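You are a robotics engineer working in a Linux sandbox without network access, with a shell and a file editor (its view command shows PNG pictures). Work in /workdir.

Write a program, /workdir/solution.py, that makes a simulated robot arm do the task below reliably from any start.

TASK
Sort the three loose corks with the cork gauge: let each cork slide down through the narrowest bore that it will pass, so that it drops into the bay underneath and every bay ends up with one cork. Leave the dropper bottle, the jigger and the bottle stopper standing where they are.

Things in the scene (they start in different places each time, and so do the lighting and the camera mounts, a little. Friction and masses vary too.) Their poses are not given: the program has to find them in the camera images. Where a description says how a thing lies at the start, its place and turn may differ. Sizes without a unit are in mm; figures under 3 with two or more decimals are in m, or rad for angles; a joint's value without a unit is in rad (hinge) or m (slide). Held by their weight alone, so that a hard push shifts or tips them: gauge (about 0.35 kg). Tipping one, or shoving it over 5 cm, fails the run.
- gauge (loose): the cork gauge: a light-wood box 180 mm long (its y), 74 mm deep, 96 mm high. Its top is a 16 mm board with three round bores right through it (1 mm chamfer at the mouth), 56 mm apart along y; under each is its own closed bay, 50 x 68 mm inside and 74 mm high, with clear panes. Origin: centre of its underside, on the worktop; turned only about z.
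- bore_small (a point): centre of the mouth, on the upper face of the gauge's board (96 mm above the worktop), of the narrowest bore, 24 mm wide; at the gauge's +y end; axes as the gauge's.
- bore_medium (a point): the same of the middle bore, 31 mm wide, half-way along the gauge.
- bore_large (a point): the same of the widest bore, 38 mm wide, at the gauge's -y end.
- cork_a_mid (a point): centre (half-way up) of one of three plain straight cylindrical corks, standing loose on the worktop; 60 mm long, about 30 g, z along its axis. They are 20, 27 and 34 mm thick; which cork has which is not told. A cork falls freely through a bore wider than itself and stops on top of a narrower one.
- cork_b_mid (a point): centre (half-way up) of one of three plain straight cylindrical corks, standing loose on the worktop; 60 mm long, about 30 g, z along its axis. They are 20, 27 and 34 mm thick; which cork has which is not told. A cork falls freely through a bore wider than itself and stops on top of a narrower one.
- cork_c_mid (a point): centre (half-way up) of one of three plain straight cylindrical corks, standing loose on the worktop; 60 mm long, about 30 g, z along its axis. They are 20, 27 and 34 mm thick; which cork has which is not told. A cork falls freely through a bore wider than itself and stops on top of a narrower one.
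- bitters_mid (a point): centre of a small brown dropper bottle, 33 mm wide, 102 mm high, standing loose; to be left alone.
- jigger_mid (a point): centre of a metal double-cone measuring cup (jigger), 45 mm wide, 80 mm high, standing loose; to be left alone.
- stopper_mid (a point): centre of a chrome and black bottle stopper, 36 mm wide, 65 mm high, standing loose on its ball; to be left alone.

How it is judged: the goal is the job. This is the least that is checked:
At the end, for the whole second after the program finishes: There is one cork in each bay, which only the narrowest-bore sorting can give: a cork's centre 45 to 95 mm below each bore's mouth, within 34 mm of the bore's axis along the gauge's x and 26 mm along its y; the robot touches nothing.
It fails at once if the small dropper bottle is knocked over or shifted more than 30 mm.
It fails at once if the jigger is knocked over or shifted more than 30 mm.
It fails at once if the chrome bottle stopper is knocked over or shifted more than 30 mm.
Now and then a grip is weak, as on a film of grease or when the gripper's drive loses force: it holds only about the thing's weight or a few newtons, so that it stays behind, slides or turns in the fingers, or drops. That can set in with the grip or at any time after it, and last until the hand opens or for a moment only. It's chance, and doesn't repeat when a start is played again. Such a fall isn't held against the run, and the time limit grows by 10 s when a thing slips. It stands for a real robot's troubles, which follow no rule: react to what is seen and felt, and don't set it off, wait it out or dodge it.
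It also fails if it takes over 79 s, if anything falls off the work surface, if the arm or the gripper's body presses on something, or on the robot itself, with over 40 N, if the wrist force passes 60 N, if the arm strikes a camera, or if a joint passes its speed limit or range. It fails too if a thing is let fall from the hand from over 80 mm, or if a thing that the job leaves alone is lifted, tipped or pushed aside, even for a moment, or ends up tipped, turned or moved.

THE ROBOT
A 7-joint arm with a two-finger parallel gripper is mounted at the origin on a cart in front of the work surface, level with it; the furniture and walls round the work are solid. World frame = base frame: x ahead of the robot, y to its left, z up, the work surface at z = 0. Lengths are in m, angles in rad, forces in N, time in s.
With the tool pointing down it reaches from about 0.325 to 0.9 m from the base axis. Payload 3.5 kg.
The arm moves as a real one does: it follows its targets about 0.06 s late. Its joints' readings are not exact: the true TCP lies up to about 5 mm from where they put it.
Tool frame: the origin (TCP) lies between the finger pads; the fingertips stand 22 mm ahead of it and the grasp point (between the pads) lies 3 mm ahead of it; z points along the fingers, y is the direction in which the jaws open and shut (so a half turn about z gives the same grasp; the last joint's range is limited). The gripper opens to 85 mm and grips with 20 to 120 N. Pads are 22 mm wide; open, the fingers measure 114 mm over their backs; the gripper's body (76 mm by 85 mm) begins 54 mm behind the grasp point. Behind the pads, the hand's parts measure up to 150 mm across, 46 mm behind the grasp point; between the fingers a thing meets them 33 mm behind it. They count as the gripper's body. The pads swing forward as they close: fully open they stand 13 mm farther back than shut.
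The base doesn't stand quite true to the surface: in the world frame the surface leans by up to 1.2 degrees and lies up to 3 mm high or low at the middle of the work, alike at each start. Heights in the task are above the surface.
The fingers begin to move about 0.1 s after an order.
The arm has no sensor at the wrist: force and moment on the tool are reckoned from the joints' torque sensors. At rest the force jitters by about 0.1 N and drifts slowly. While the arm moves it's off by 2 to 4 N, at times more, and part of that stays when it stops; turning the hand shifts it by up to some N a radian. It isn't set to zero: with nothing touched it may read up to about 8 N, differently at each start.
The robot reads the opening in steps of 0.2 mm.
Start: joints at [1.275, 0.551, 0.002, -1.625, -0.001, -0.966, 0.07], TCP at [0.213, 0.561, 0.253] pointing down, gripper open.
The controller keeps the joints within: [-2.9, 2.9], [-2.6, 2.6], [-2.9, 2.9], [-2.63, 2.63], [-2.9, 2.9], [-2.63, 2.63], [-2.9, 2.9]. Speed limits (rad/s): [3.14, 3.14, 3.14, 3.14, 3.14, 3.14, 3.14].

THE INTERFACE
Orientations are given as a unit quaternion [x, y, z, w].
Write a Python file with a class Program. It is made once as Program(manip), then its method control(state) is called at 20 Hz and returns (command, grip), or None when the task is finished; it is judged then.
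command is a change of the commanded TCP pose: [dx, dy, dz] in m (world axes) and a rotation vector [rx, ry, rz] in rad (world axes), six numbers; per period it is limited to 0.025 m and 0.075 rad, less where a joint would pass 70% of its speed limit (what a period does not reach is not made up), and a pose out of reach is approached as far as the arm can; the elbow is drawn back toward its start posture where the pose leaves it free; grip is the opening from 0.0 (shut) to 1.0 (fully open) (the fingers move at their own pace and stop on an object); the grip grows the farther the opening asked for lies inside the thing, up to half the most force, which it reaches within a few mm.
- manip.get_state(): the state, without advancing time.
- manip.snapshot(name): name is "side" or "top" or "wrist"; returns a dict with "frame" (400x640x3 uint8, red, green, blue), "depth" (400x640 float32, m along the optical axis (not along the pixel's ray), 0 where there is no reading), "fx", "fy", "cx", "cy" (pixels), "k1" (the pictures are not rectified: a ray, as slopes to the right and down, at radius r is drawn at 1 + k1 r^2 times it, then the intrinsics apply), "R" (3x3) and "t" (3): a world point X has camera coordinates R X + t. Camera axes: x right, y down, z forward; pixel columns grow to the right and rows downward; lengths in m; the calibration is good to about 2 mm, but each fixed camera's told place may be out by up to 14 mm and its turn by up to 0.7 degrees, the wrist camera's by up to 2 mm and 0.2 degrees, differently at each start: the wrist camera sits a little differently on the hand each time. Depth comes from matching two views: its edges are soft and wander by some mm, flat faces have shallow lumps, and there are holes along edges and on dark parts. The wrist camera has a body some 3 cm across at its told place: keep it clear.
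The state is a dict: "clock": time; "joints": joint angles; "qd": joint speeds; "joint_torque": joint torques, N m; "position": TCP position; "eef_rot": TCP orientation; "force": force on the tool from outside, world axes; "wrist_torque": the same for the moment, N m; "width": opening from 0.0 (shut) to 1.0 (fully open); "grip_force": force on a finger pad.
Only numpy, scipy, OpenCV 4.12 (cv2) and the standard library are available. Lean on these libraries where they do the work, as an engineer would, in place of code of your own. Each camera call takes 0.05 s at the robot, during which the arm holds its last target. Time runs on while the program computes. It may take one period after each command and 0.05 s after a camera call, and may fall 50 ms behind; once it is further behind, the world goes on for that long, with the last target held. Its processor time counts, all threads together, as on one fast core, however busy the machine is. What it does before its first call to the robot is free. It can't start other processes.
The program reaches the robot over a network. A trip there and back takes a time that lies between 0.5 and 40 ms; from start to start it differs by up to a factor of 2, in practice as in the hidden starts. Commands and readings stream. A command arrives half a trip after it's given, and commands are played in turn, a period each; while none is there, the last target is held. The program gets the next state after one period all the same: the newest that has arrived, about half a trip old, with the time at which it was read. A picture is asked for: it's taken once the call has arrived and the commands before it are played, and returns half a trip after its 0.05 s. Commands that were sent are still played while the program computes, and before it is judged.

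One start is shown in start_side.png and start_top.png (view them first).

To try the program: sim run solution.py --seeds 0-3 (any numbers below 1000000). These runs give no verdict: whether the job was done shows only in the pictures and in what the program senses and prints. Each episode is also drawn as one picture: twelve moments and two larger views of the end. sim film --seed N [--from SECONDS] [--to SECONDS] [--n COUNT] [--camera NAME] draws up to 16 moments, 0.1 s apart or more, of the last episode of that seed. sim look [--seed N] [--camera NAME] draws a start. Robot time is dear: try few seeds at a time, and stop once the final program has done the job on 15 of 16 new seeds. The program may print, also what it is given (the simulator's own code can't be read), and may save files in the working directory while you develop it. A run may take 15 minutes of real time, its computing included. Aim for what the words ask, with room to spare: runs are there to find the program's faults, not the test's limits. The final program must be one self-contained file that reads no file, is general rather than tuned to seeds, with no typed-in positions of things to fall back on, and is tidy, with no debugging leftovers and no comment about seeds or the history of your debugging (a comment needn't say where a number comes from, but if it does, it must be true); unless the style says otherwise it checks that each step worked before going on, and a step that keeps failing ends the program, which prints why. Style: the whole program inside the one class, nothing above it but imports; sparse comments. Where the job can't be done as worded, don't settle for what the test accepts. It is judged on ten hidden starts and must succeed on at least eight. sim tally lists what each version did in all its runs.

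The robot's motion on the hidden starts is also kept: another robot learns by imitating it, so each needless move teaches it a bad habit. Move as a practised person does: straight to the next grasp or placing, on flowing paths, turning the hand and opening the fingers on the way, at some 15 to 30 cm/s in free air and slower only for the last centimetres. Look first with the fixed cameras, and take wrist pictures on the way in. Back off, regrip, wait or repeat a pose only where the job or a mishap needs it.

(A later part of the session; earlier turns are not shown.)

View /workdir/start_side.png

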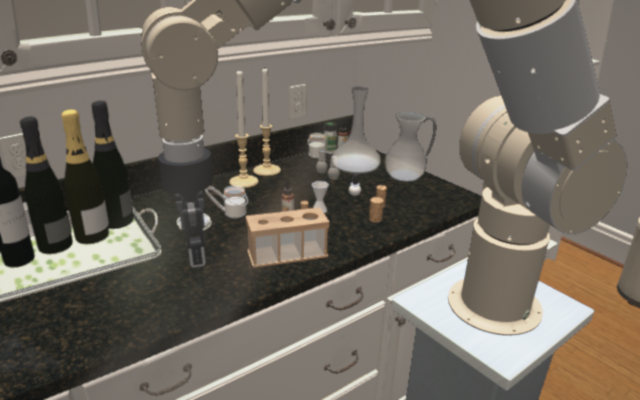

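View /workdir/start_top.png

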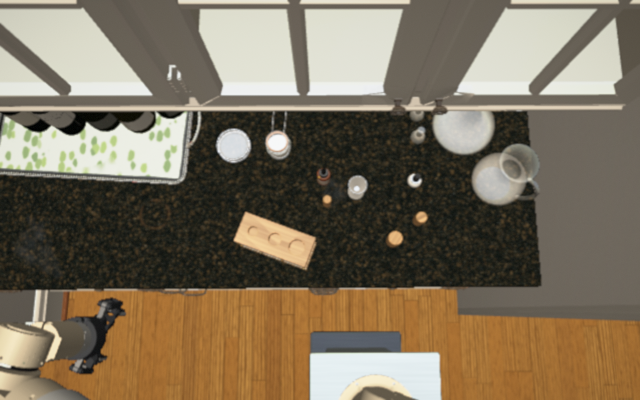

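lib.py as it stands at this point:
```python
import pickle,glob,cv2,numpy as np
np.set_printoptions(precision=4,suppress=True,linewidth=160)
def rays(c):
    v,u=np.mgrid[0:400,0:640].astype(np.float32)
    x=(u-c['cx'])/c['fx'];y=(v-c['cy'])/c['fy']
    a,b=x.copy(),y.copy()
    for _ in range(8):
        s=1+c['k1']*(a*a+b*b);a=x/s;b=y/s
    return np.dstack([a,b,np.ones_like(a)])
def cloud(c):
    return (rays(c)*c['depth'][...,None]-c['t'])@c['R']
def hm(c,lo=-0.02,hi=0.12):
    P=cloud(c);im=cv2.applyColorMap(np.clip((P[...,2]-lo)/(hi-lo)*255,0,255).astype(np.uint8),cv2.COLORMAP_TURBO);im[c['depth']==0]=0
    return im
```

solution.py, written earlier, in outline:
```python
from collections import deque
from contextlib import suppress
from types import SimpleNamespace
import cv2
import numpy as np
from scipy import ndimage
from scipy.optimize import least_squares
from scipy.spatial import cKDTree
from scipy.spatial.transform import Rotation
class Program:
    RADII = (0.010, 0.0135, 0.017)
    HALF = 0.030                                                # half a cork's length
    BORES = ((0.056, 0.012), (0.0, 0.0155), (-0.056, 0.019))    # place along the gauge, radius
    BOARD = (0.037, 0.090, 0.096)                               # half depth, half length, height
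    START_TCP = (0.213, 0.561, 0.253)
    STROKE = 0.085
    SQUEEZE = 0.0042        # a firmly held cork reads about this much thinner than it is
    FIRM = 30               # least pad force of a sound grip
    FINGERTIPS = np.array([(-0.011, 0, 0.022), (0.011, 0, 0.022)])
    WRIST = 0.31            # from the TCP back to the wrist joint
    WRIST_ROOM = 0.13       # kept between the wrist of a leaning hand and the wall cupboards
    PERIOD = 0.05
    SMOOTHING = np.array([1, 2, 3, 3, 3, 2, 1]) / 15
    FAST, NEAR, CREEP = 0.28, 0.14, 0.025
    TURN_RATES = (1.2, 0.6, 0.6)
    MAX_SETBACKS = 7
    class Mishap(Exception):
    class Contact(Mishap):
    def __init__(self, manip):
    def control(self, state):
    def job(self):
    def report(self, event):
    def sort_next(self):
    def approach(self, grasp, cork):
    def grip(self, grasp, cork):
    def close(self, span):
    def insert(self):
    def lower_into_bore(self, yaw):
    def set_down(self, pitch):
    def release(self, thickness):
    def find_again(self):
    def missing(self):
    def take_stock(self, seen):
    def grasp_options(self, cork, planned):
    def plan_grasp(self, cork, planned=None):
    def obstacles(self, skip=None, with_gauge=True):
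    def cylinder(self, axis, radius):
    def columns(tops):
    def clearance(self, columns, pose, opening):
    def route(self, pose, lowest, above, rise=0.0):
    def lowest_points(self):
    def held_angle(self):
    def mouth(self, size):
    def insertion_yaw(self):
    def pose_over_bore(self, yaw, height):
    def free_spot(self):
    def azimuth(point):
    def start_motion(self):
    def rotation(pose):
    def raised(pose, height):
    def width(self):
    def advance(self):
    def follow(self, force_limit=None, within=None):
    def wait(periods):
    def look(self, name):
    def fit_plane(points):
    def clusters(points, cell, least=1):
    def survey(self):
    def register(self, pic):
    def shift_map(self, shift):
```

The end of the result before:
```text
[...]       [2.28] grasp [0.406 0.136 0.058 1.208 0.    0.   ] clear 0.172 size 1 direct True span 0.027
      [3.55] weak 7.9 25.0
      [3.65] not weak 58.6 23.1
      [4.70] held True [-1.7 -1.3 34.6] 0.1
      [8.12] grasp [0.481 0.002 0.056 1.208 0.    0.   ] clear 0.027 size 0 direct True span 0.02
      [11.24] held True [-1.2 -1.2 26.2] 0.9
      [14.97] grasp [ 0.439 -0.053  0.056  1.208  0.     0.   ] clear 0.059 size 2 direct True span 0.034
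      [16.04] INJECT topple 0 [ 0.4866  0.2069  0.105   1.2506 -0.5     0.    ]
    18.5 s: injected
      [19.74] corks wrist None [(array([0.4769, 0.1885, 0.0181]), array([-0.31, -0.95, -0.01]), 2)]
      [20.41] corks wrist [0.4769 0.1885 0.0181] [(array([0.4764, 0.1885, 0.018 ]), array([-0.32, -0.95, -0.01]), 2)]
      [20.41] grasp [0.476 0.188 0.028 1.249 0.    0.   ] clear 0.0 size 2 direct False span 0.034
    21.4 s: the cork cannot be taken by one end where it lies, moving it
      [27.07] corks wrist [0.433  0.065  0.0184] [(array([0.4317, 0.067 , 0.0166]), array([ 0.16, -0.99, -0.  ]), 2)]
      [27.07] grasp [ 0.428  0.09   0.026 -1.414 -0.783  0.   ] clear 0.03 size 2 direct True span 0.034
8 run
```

```bash
cd /workdir; tail -3 o.txt; sim film --seed 29 --from 28.6 --to 31.03 --n 8 --camera top; cat > fk.py <<'E'
from lib import *
from scipy.optimize import least_squares
from scipy.spatial.transform import Rotation as Ro
D=[]
for f in glob.glob('data/r??????.pkl'):
    D+=[(l[0]['joints'],l[0]['position'],l[0]['eef_rot']) for l in pickle.load(open(f,'rb'))[::12]]
Q=np.array([d[0] for d in D]);P=np.array([d[1] for d in D]);E=Ro.from_quat([d[2] for d in D])
ax=np.array([[0,0,1],[0,1,0],[0,0,1],[0,-1,0],[0,0,1],[0,-1,0],[0,0,1.]])
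def fk(p,Q):
    off=[(0,0,p[0]),(0,0,0),(0,p[1],0),(p[2],0,p[3]),(p[4],0,0),(0,p[5],p[6]),(p[7],p[8],0)]
    R=Ro.identity(len(Q));X=np.zeros((len(Q),3));o=[]
    for i in range(7):
        X=X+R.apply(np.array(off[i],float));R=R*Ro.from_rotvec(Q[:,i:i+1]*ax[i]);o.append(X)
    return X+R.apply([0,0,p[9]]),R,o
r=least_squares(lambda p:(fk(p,Q)[0]-P).ravel(),[.3,0,0,.5,0,0,.5,0,0,.3]);print(r.x,abs(r.fun).max(),(fk(r.x,Q)[1].inv()*E).as_rotvec().std(0))
E
python3 fk.py
```

```text
seed 28 drawn, picture: /workdir/pics/film_46_28.png
seed 29 drawn, picture: /workdir/pics/film_46_29.png
8 run
picture: /workdir/pics/part_0_29.png
[ 0.3693  0.05    0.0024  0.4804 -0.01   -0.2736  0.3855 -0.0187  0.1856  0.308 ] 0.08536903459351255 [0. 0. 0.]
```

View /workdir/pics/part_0_29.png

```bash
cd /workdir; sed -i 's/off=\[.*/off=[(0,0,p[0]),(p[10],p[11],0),(p[12],p[1],0),(p[2],p[13],p[3]),(p[4],p[14],0),(p[15],p[5],p[6]),(p[7],p[8],0)]/; s/\[.3,0,0,.5,0,0,.5,0,0,.3\]/[.3,0,0,.5,0,0,.5,0,0,.3,0,0,0,0,0,0]/; s/(fk(p,Q)\[0\]-P).ravel()/np.r_[(fk(p,Q)[0]-P).ravel(),p[[1,2,4,5,7,8,10,11,12,13,14,15]]*.01]/' fk.py; python3 fk.py
```

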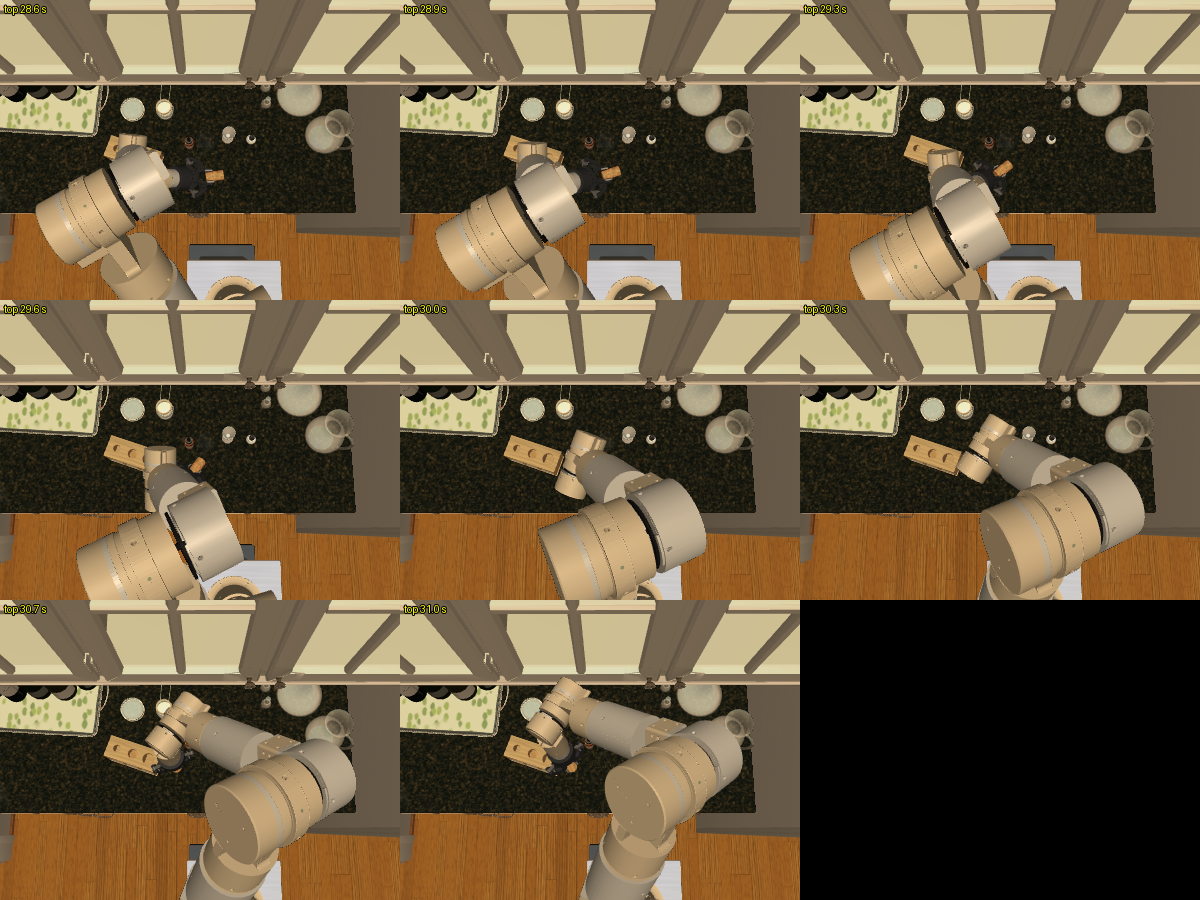

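```text
[ 0.3439  0.0586 -0.      0.5265 -0.     -0.0322  0.3921 -0.     -0.0322  0.3159  0.      0.0586 -0.     -0.0471 -0.0471  0.    ] 0.0005862486301060766 [0. 0. 0.]
```

```bash
cd /workdir; cat > fk.py <<'E'
from lib import *
from scipy.spatial.transform import Rotation as Ro
ax=np.array([[0,0,1],[0,1,0],[0,0,1],[0,-1,0],[0,0,1],[0,-1,0],[0,0,1.]])
off=np.array([(0,0,.3439),(0,0,0),(0,.1172,0),(0,0,.5265),(0,-.0942,0),(0,0,.3921),(0,-.0644,0)])
def fk(Q):
    R=Ro.identity(len(Q));X=np.zeros((len(Q),3));o=[];Rs=[]
    for i in range(7):
        X=X+R.apply(off[i]);R=R*Ro.from_rotvec(Q[:,i:i+1]*ax[i]);o.append(X);Rs.append(R)
    return X+R.apply([0,0,.3159]),Rs,o
if __name__=='__main__':
  im=np.zeros((600,1200,3),np.uint8)
  for f in sorted(glob.glob('data/p*.pkl'))[:3]:
    d=pickle.load(open(f,'rb'));T,Rs,o=fk(d['st']['joints'][None]);print(T,o[5])
    for cam,col in(('top',(0,255,0)),('side',(0,0,255))):
        P=cloud(d[cam])[d[cam]['depth']>0];L=(P-o[5][0])@Rs[4][0].as_matrix();L=L[np.linalg.norm(L,axis=1)<.19]
        for p in L:
            im[int(300-p[2]*1500),int(300+p[1]*1500)]=col;im[int(300-p[2]*1500),int(900+p[0]*1500)]=col
  for k in(-.1,-.05,0,.05,.1):
    for c in(300,900):cv2.line(im,(int(c+k*1500),0),(int(c+k*1500),599),(90,90,90))
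    cv2.line(im,(0,int(300+k*1500)),(1199,int(300+k*1500)),(90,90,90))
  cv2.imwrite('w.png',im)
E
python3 fk.py
```

View /workdir/w.png

```text
[[0.2121 0.5604 0.2478]] [[0.1518 0.5815 0.5638]]
[[0.2121 0.5605 0.2478]] [[0.1518 0.5816 0.5638]]
[[0.2121 0.5605 0.2478]] [[0.1518 0.5815 0.5638]]
```

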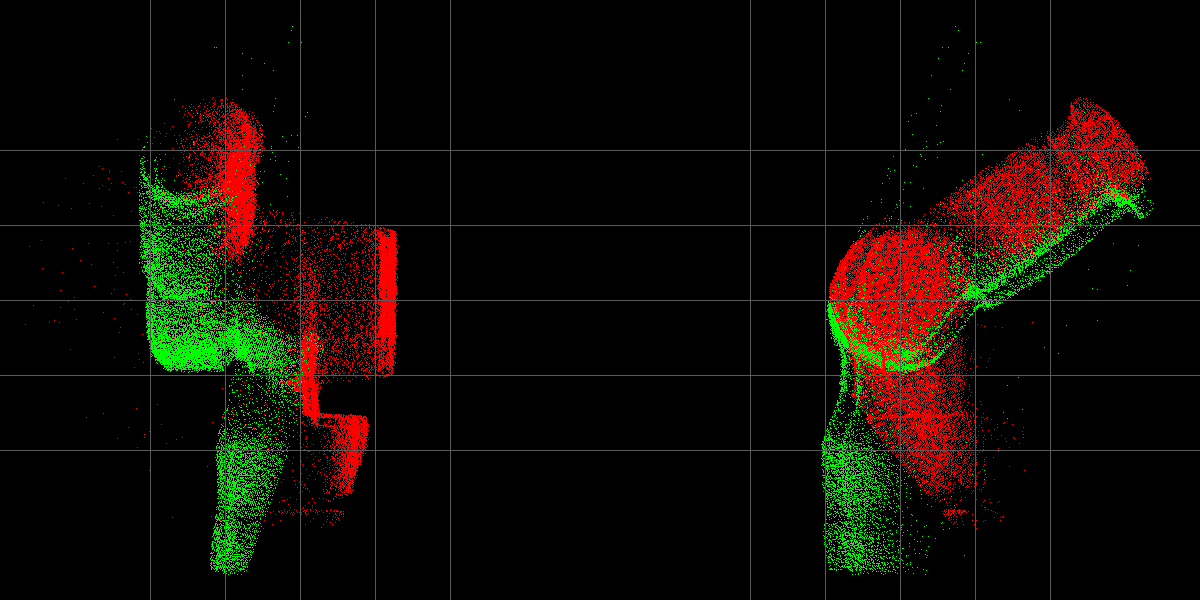

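```bash
cd /workdir; cat > clr.py <<'E'
from fk import *
import sys,os
out=[]
for f in sorted(glob.glob('data/r??????.pkl'),key=os.path.getmtime)[-int(sys.argv[1]):]:
    log=pickle.load(open(f,'rb'))
    if len(log)<50:continue
    Q=np.array([l[0]['joints'] for l in log]);T,Rs,o=fk(Q)
    th=np.linspace(0,6.28,16);pts=np.vstack([np.c_[.048*np.cos(th),th*0+y,.048*np.sin(th)] for y in np.linspace(-.1,.06,7)])
    W=o[5][:,None]+np.einsum('nij,kj->nki',Rs[4].as_matrix(),pts)
    cab=np.hypot(np.maximum(.62-W[...,0],0),np.maximum(.42-W[...,2],0)).min(1)
    kn=np.min([np.linalg.norm(W-[.61,y,.495],axis=2).min(1)-.016 for y in(-.01,-.075)],0)
    print(f[6:12],'cab %.3f'%cab.min(),T[cab.argmin()].round(2),'knob %.3f'%kn.min(),T[kn.argmin()].round(2),'elbow y %.2f'%o[3][:,1].min(),'|q|max',abs(Q).max(0).round(1),'q6max %.2f'%Q[:,5].max())
E
python3 clr.py 50
cat > v5.py <<'E'
from lib import *
import solution,sys
from types import SimpleNamespace as NS
i,k=sys.argv[1],int(sys.argv[2])
pics=[pickle.load(open(f,'rb')) for f in sorted(glob.glob('data/r%s_*'%i))];log=pickle.load(open('data/r%s.pkl'%i,'rb'))
class M:
    def snapshot(s,n):return s.L.pop(0)
m=M();m.L=[pics[j][2] for j in(0,1,2,k,k)];S=solution.Program(m);S.state=log[0][0];S.start_motion();S.survey();S.register(S.look('wrist'));pic=S.look('wrist');print(S.update_gauge(pic))
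c=NS(centre=np.array(eval(sys.argv[3])),size=int(sys.argv[4]));c=S.find_corks(pic,c)[0];S.corks=[c]
print((c.centre-S.gauge.centre)@S.gauge.frame,c.axis@S.gauge.frame)
f=S.clearance
def g(col,pose,o):
    r=f(col,pose,o);print(pose,round(o,3),round(r,4));return r
S.clearance=g;S.plan_grasp(c)
cv2.imwrite('w.png',pic.frame[...,::-1])
E
python3 v5.py 812787 11 "[.551,.254,.016]" 1;python3 v5.py 557815 12 "[.544,.19,.01]" 0
```

View /workdir/w.png

```text
390120 cab 0.034 [ 0.53 -0.07  0.1 ] knob 0.038 [ 0.52 -0.05  0.13] elbow y 0.11 |q|max [1.3 0.8 0.3 2.1 0.3 1.  1.3] q6max -0.36
480800 cab 0.042 [0.52 0.28 0.16] knob 0.047 [0.51 0.02 0.14] elbow y 0.06 |q|max [1.3 0.8 0.1 2.1 0.1 1.  1.5] q6max -0.31
215321 cab 0.028 [0.54 0.05 0.1 ] knob 0.036 [0.54 0.05 0.12] elbow y 0.07 |q|max [1.3 0.8 0.2 2.1 0.2 1.  1.5] q6max -0.37
373665 cab 0.018 [0.54 0.05 0.1 ] knob 0.032 [0.54 0.06 0.14] elbow y 0.06 |q|max [1.3 0.8 0.3 2.  0.3 1.  1.5] q6max -0.41
356930 cab 0.076 [0.5  0.05 0.12] knob 0.067 [0.49 0.05 0.13] elbow y 0.14 |q|max [1.3 0.8 0.3 2.2 0.3 1.  1.3] q6max -0.30
915114 cab 0.048 [ 0.51 -0.05  0.09] knob 0.048 [ 0.51 -0.05  0.13] elbow y 0.06 |q|max [1.3 0.8 0.2 2.2 0.2 1.  1.5] q6max -0.26
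928507 cab 0.010 [0.55 0.36 0.16] knob 0.074 [0.47 0.04 0.15] elbow y 0.06 |q|max [1.3 0.8 0.1 2.1 0.1 1.  1.5] q6max -0.33
528920 cab 0.061 [0.5  0.32 0.13] knob 0.067 [0.49 0.04 0.13] elbow y 0.06 |q|max [1.3 0.8 0.3 2.2 0.4 1.  1.6] q6max -0.27
002909 cab 0.044 [0.51 0.3  0.16] knob 0.059 [ 0.47 -0.12  0.13] elbow y 0.07 |q|max [1.3 0.8 0.1 2.1 0.1 1.  1.5] q6max -0.34
122999 cab 0.024 [0.54 0.34 0.12] knob 0.053 [0.51 0.05 0.13] elbow y 0.12 |q|max [1.3 0.8 0.2 2.2 0.2 1.  1.3] q6max -0.29
100929 cab 0.007 [0.55 0.42 0.17] knob 0.063 [0.49 0.04 0.14] elbow y 0.09 |q|max [1.3 0.8 0.1 2.1 0.1 1.  1.4] q6max -0.30
746164 cab 0.035 [ 0.52 -0.1   0.12] knob 0.032 [ 0.51 -0.09  0.13] elbow y 0.03 |q|max [1.3 1.  0.5 2.1 1.  1.  2.4] q6max -0.44
735270 cab 0.023 [0.45 0.11 0.09] knob 0.031 [0.54 0.04 0.12] elbow y -0.13 |q|max [1.3 1.  0.7 2.3 0.5 1.  2.4] q6max 0.09
429957 cab 0.046 [ 0.51 -0.08  0.1 ] knob 0.039 [ 0.51 -0.06  0.14] elbow y -0.20 |q|max [1.3 1.  0.7 2.3 1.1 1.  2.4] q6max -0.17
862530 cab 0.017 [0.54 0.37 0.16] knob 0.068 [0.49 0.04 0.13] elbow y 0.12 |q|max [1.3 0.8 0.3 2.1 0.3 1.  1.2] q6max -0.32
487047 cab 0.008 [ 0.53 -0.07  0.12] knob 0.018 [ 0.53 -0.07  0.13] elbow y 0.12 |q|max [1.3 0.9 0.3 2.1 0.4 1.  1.1] q6max -0.39
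102997 cab 0.060 [ 0.46 -0.14  0.11] knob 0.047 [ 0.46 -0.1   0.15] elbow y 0.06 |q|max [1.3 1.  0.4 2.1 0.5 1.  1.5] q6max -0.32
991543 cab 0.042 [0.42 0.12 0.1 ] knob 0.063 [ 0.46 -0.12  0.13] elbow y -0.09 |q|max [1.4 1.  0.6 2.3 0.6 1.  2.5] q6max 0.02
288154 cab 0.037 [ 0.51 -0.12  0.1 ] knob 0.028 [ 0.51 -0.1   0.15] elbow y 0.05 |q|max [1.5 1.5 1.4 2.6 2.5 1.5 1.4] q6max 1.09
548065 cab 0.057 [0.51 0.09 0.12] knob 0.073 [0.48 0.03 0.14] elbow y 0.11 |q|max [1.7 1.5 1.1 2.2 0.8 1.3 1.9] q6max 0.37
871618 cab 0.050 [0.51 0.33 0.16] knob 0.079 [ 0.44 -0.13  0.13] elbow y 0.01 |q|max [1.3 1.4 0.9 2.6 2.3 1.6 1.9] q6max 1.61
812787 cab 0.008 [0.55 0.25 0.14] knob 0.074 [0.48 0.05 0.15] elbow y 0.11 |q|max [1.3 0.8 0.3 2.2 0.7 1.  1.5] q6max -0.30
406289 cab 0.059 [0.5  0.27 0.16] knob 0.078 [ 0.44 -0.13  0.15] elbow y 0.04 |q|max [1.8 1.5 1.1 2.2 1.  1.3 1.9] q6max 0.29
557815 cab 0.014 [0.56 0.21 0.12] knob 0.053 [0.56 0.2  0.19] elbow y 0.06 |q|max [1.3 0.7 0.3 2.2 0.6 1.  1.7] q6max -0.28
795292 cab 0.037 [ 0.52 -0.1   0.11] knob 0.036 [ 0.51 -0.1   0.12] elbow y 0.09 |q|max [1.4 1.  0.7 2.6 0.6 1.  1.6] q6max 0.88
913156 cab 0.043 [ 0.51 -0.1   0.11] knob 0.040 [ 0.5  -0.09  0.13] elbow y 0.09 |q|max [1.7 1.5 1.1 2.2 0.8 1.2 2. ] q6max 0.28
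916303 cab 0.008 [0.55 0.42 0.16] knob 0.027 [ 0.5  -0.15  0.17] elbow y 0.05 |q|max [1.3 0.8 0.1 2.1 0.1 1.  1.5] q6max -0.34
569920 cab 0.031 [ 0.53 -0.03  0.11] knob 0.031 [ 0.53 -0.03  0.14] elbow y -0.05 |q|max [1.3 0.8 1.  2.5 1.  1.  2.1] q6max -0.08
True
[ 0.0579  0.0159 -0.0829] [-0.0306 -0.9995 -0.0025]
[ 0.5513  0.254   0.0279 -2.0161  0.      0.    ] 0.045 -0.0211
[ 0.5513  0.254   0.0279 -2.0161  0.      0.    ] 0.037 -0.0211
[0.5513 0.254  0.0279 1.1255 0.     0.    ] 0.045 -0.0211
[0.5513 0.254  0.0279 1.1255 0.     0.    ] 0.037 -0.0211
[ 0.5513  0.254   0.0279 -0.4453  0.      0.    ] 0.078 -0.0181
[ 0.5513  0.254   0.0279 -0.4453  0.      0.    ] 0.07 -0.0181
[ 0.547   0.2561  0.0305 -0.4453 -0.5     0.    ] 0.078 -0.0312
[ 0.547   0.2561  0.0305 -0.4453 -0.5     0.    ] 0.07 -0.0312
[0.5513 0.254  0.0279 1.1255 0.     0.    ] 0.045 -0.0211
[0.5513 0.254  0.0279 1.1255 0.     0.    ] 0.037 -0.0211
[ 0.5513  0.254   0.0279 -2.0161  0.      0.    ] 0.045 -0.0211
[ 0.5513  0.254   0.0279 -2.0161  0.      0.    ] 0.037 -0.0211
[ 0.5496  0.2505  0.0305  1.1255 -0.4     0.    ] 0.045 -0.0239
[ 0.5496  0.2505  0.0305  1.1255 -0.4     0.    ] 0.037 -0.0239
[0.5513 0.254  0.0279 2.6963 0.     0.    ] 0.078 -0.0181
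[0.5513 0.254  0.0279 2.6963 0.     0.    ] 0.07 -0.0181
True
[ 0.0522 -0.0101 -0.0864] [-0.1476 -0.989   0.0053]
[ 0.5435  0.1899  0.0257 -1.9799  0.      0.    ] 0.038 -0.0212
[ 0.5435  0.1899  0.0257 -1.9799  0.      0.    ] 0.03 -0.0212
[0.5435 0.1899 0.0257 1.1617 0.     0.    ] 0.038 -0.0212
[0.5435 0.1899 0.0257 1.1617 0.     0.    ] 0.03 -0.0212
[ 0.5435  0.1899  0.0257 -0.4091  0.      0.    ] 0.078 -0.0212
[ 0.5435  0.1899  0.0257 -0.4091  0.      0.    ] 0.07 -0.0212
[ 0.5392  0.1918  0.0283 -0.4091 -0.5     0.    ] 0.078 -0.0307
[ 0.5392  0.1918  0.0283 -0.4091 -0.5     0.    ] 0.07 -0.0307
[0.5435 0.1899 0.0257 1.1617 0.     0.    ] 0.038 -0.0212
[0.5435 0.1899 0.0257 1.1617 0.     0.    ] 0.03 -0.0212
[ 0.5435  0.1899  0.0257 -1.9799  0.      0.    ] 0.038 -0.0212
[ 0.5435  0.1899  0.0257 -1.9799  0.      0.    ] 0.03 -0.0212
[ 0.542   0.1863  0.0283  1.1617 -0.4     0.    ] 0.038 -0.0258
[ 0.542   0.1863  0.0283  1.1617 -0.4     0.    ] 0.03 -0.0258
[0.5435 0.1899 0.0257 2.7325 0.     0.    ] 0.078 -0.0212
[0.5435 0.1899 0.0257 2.7325 0.     0.    ] 0.07 -0.0212
```

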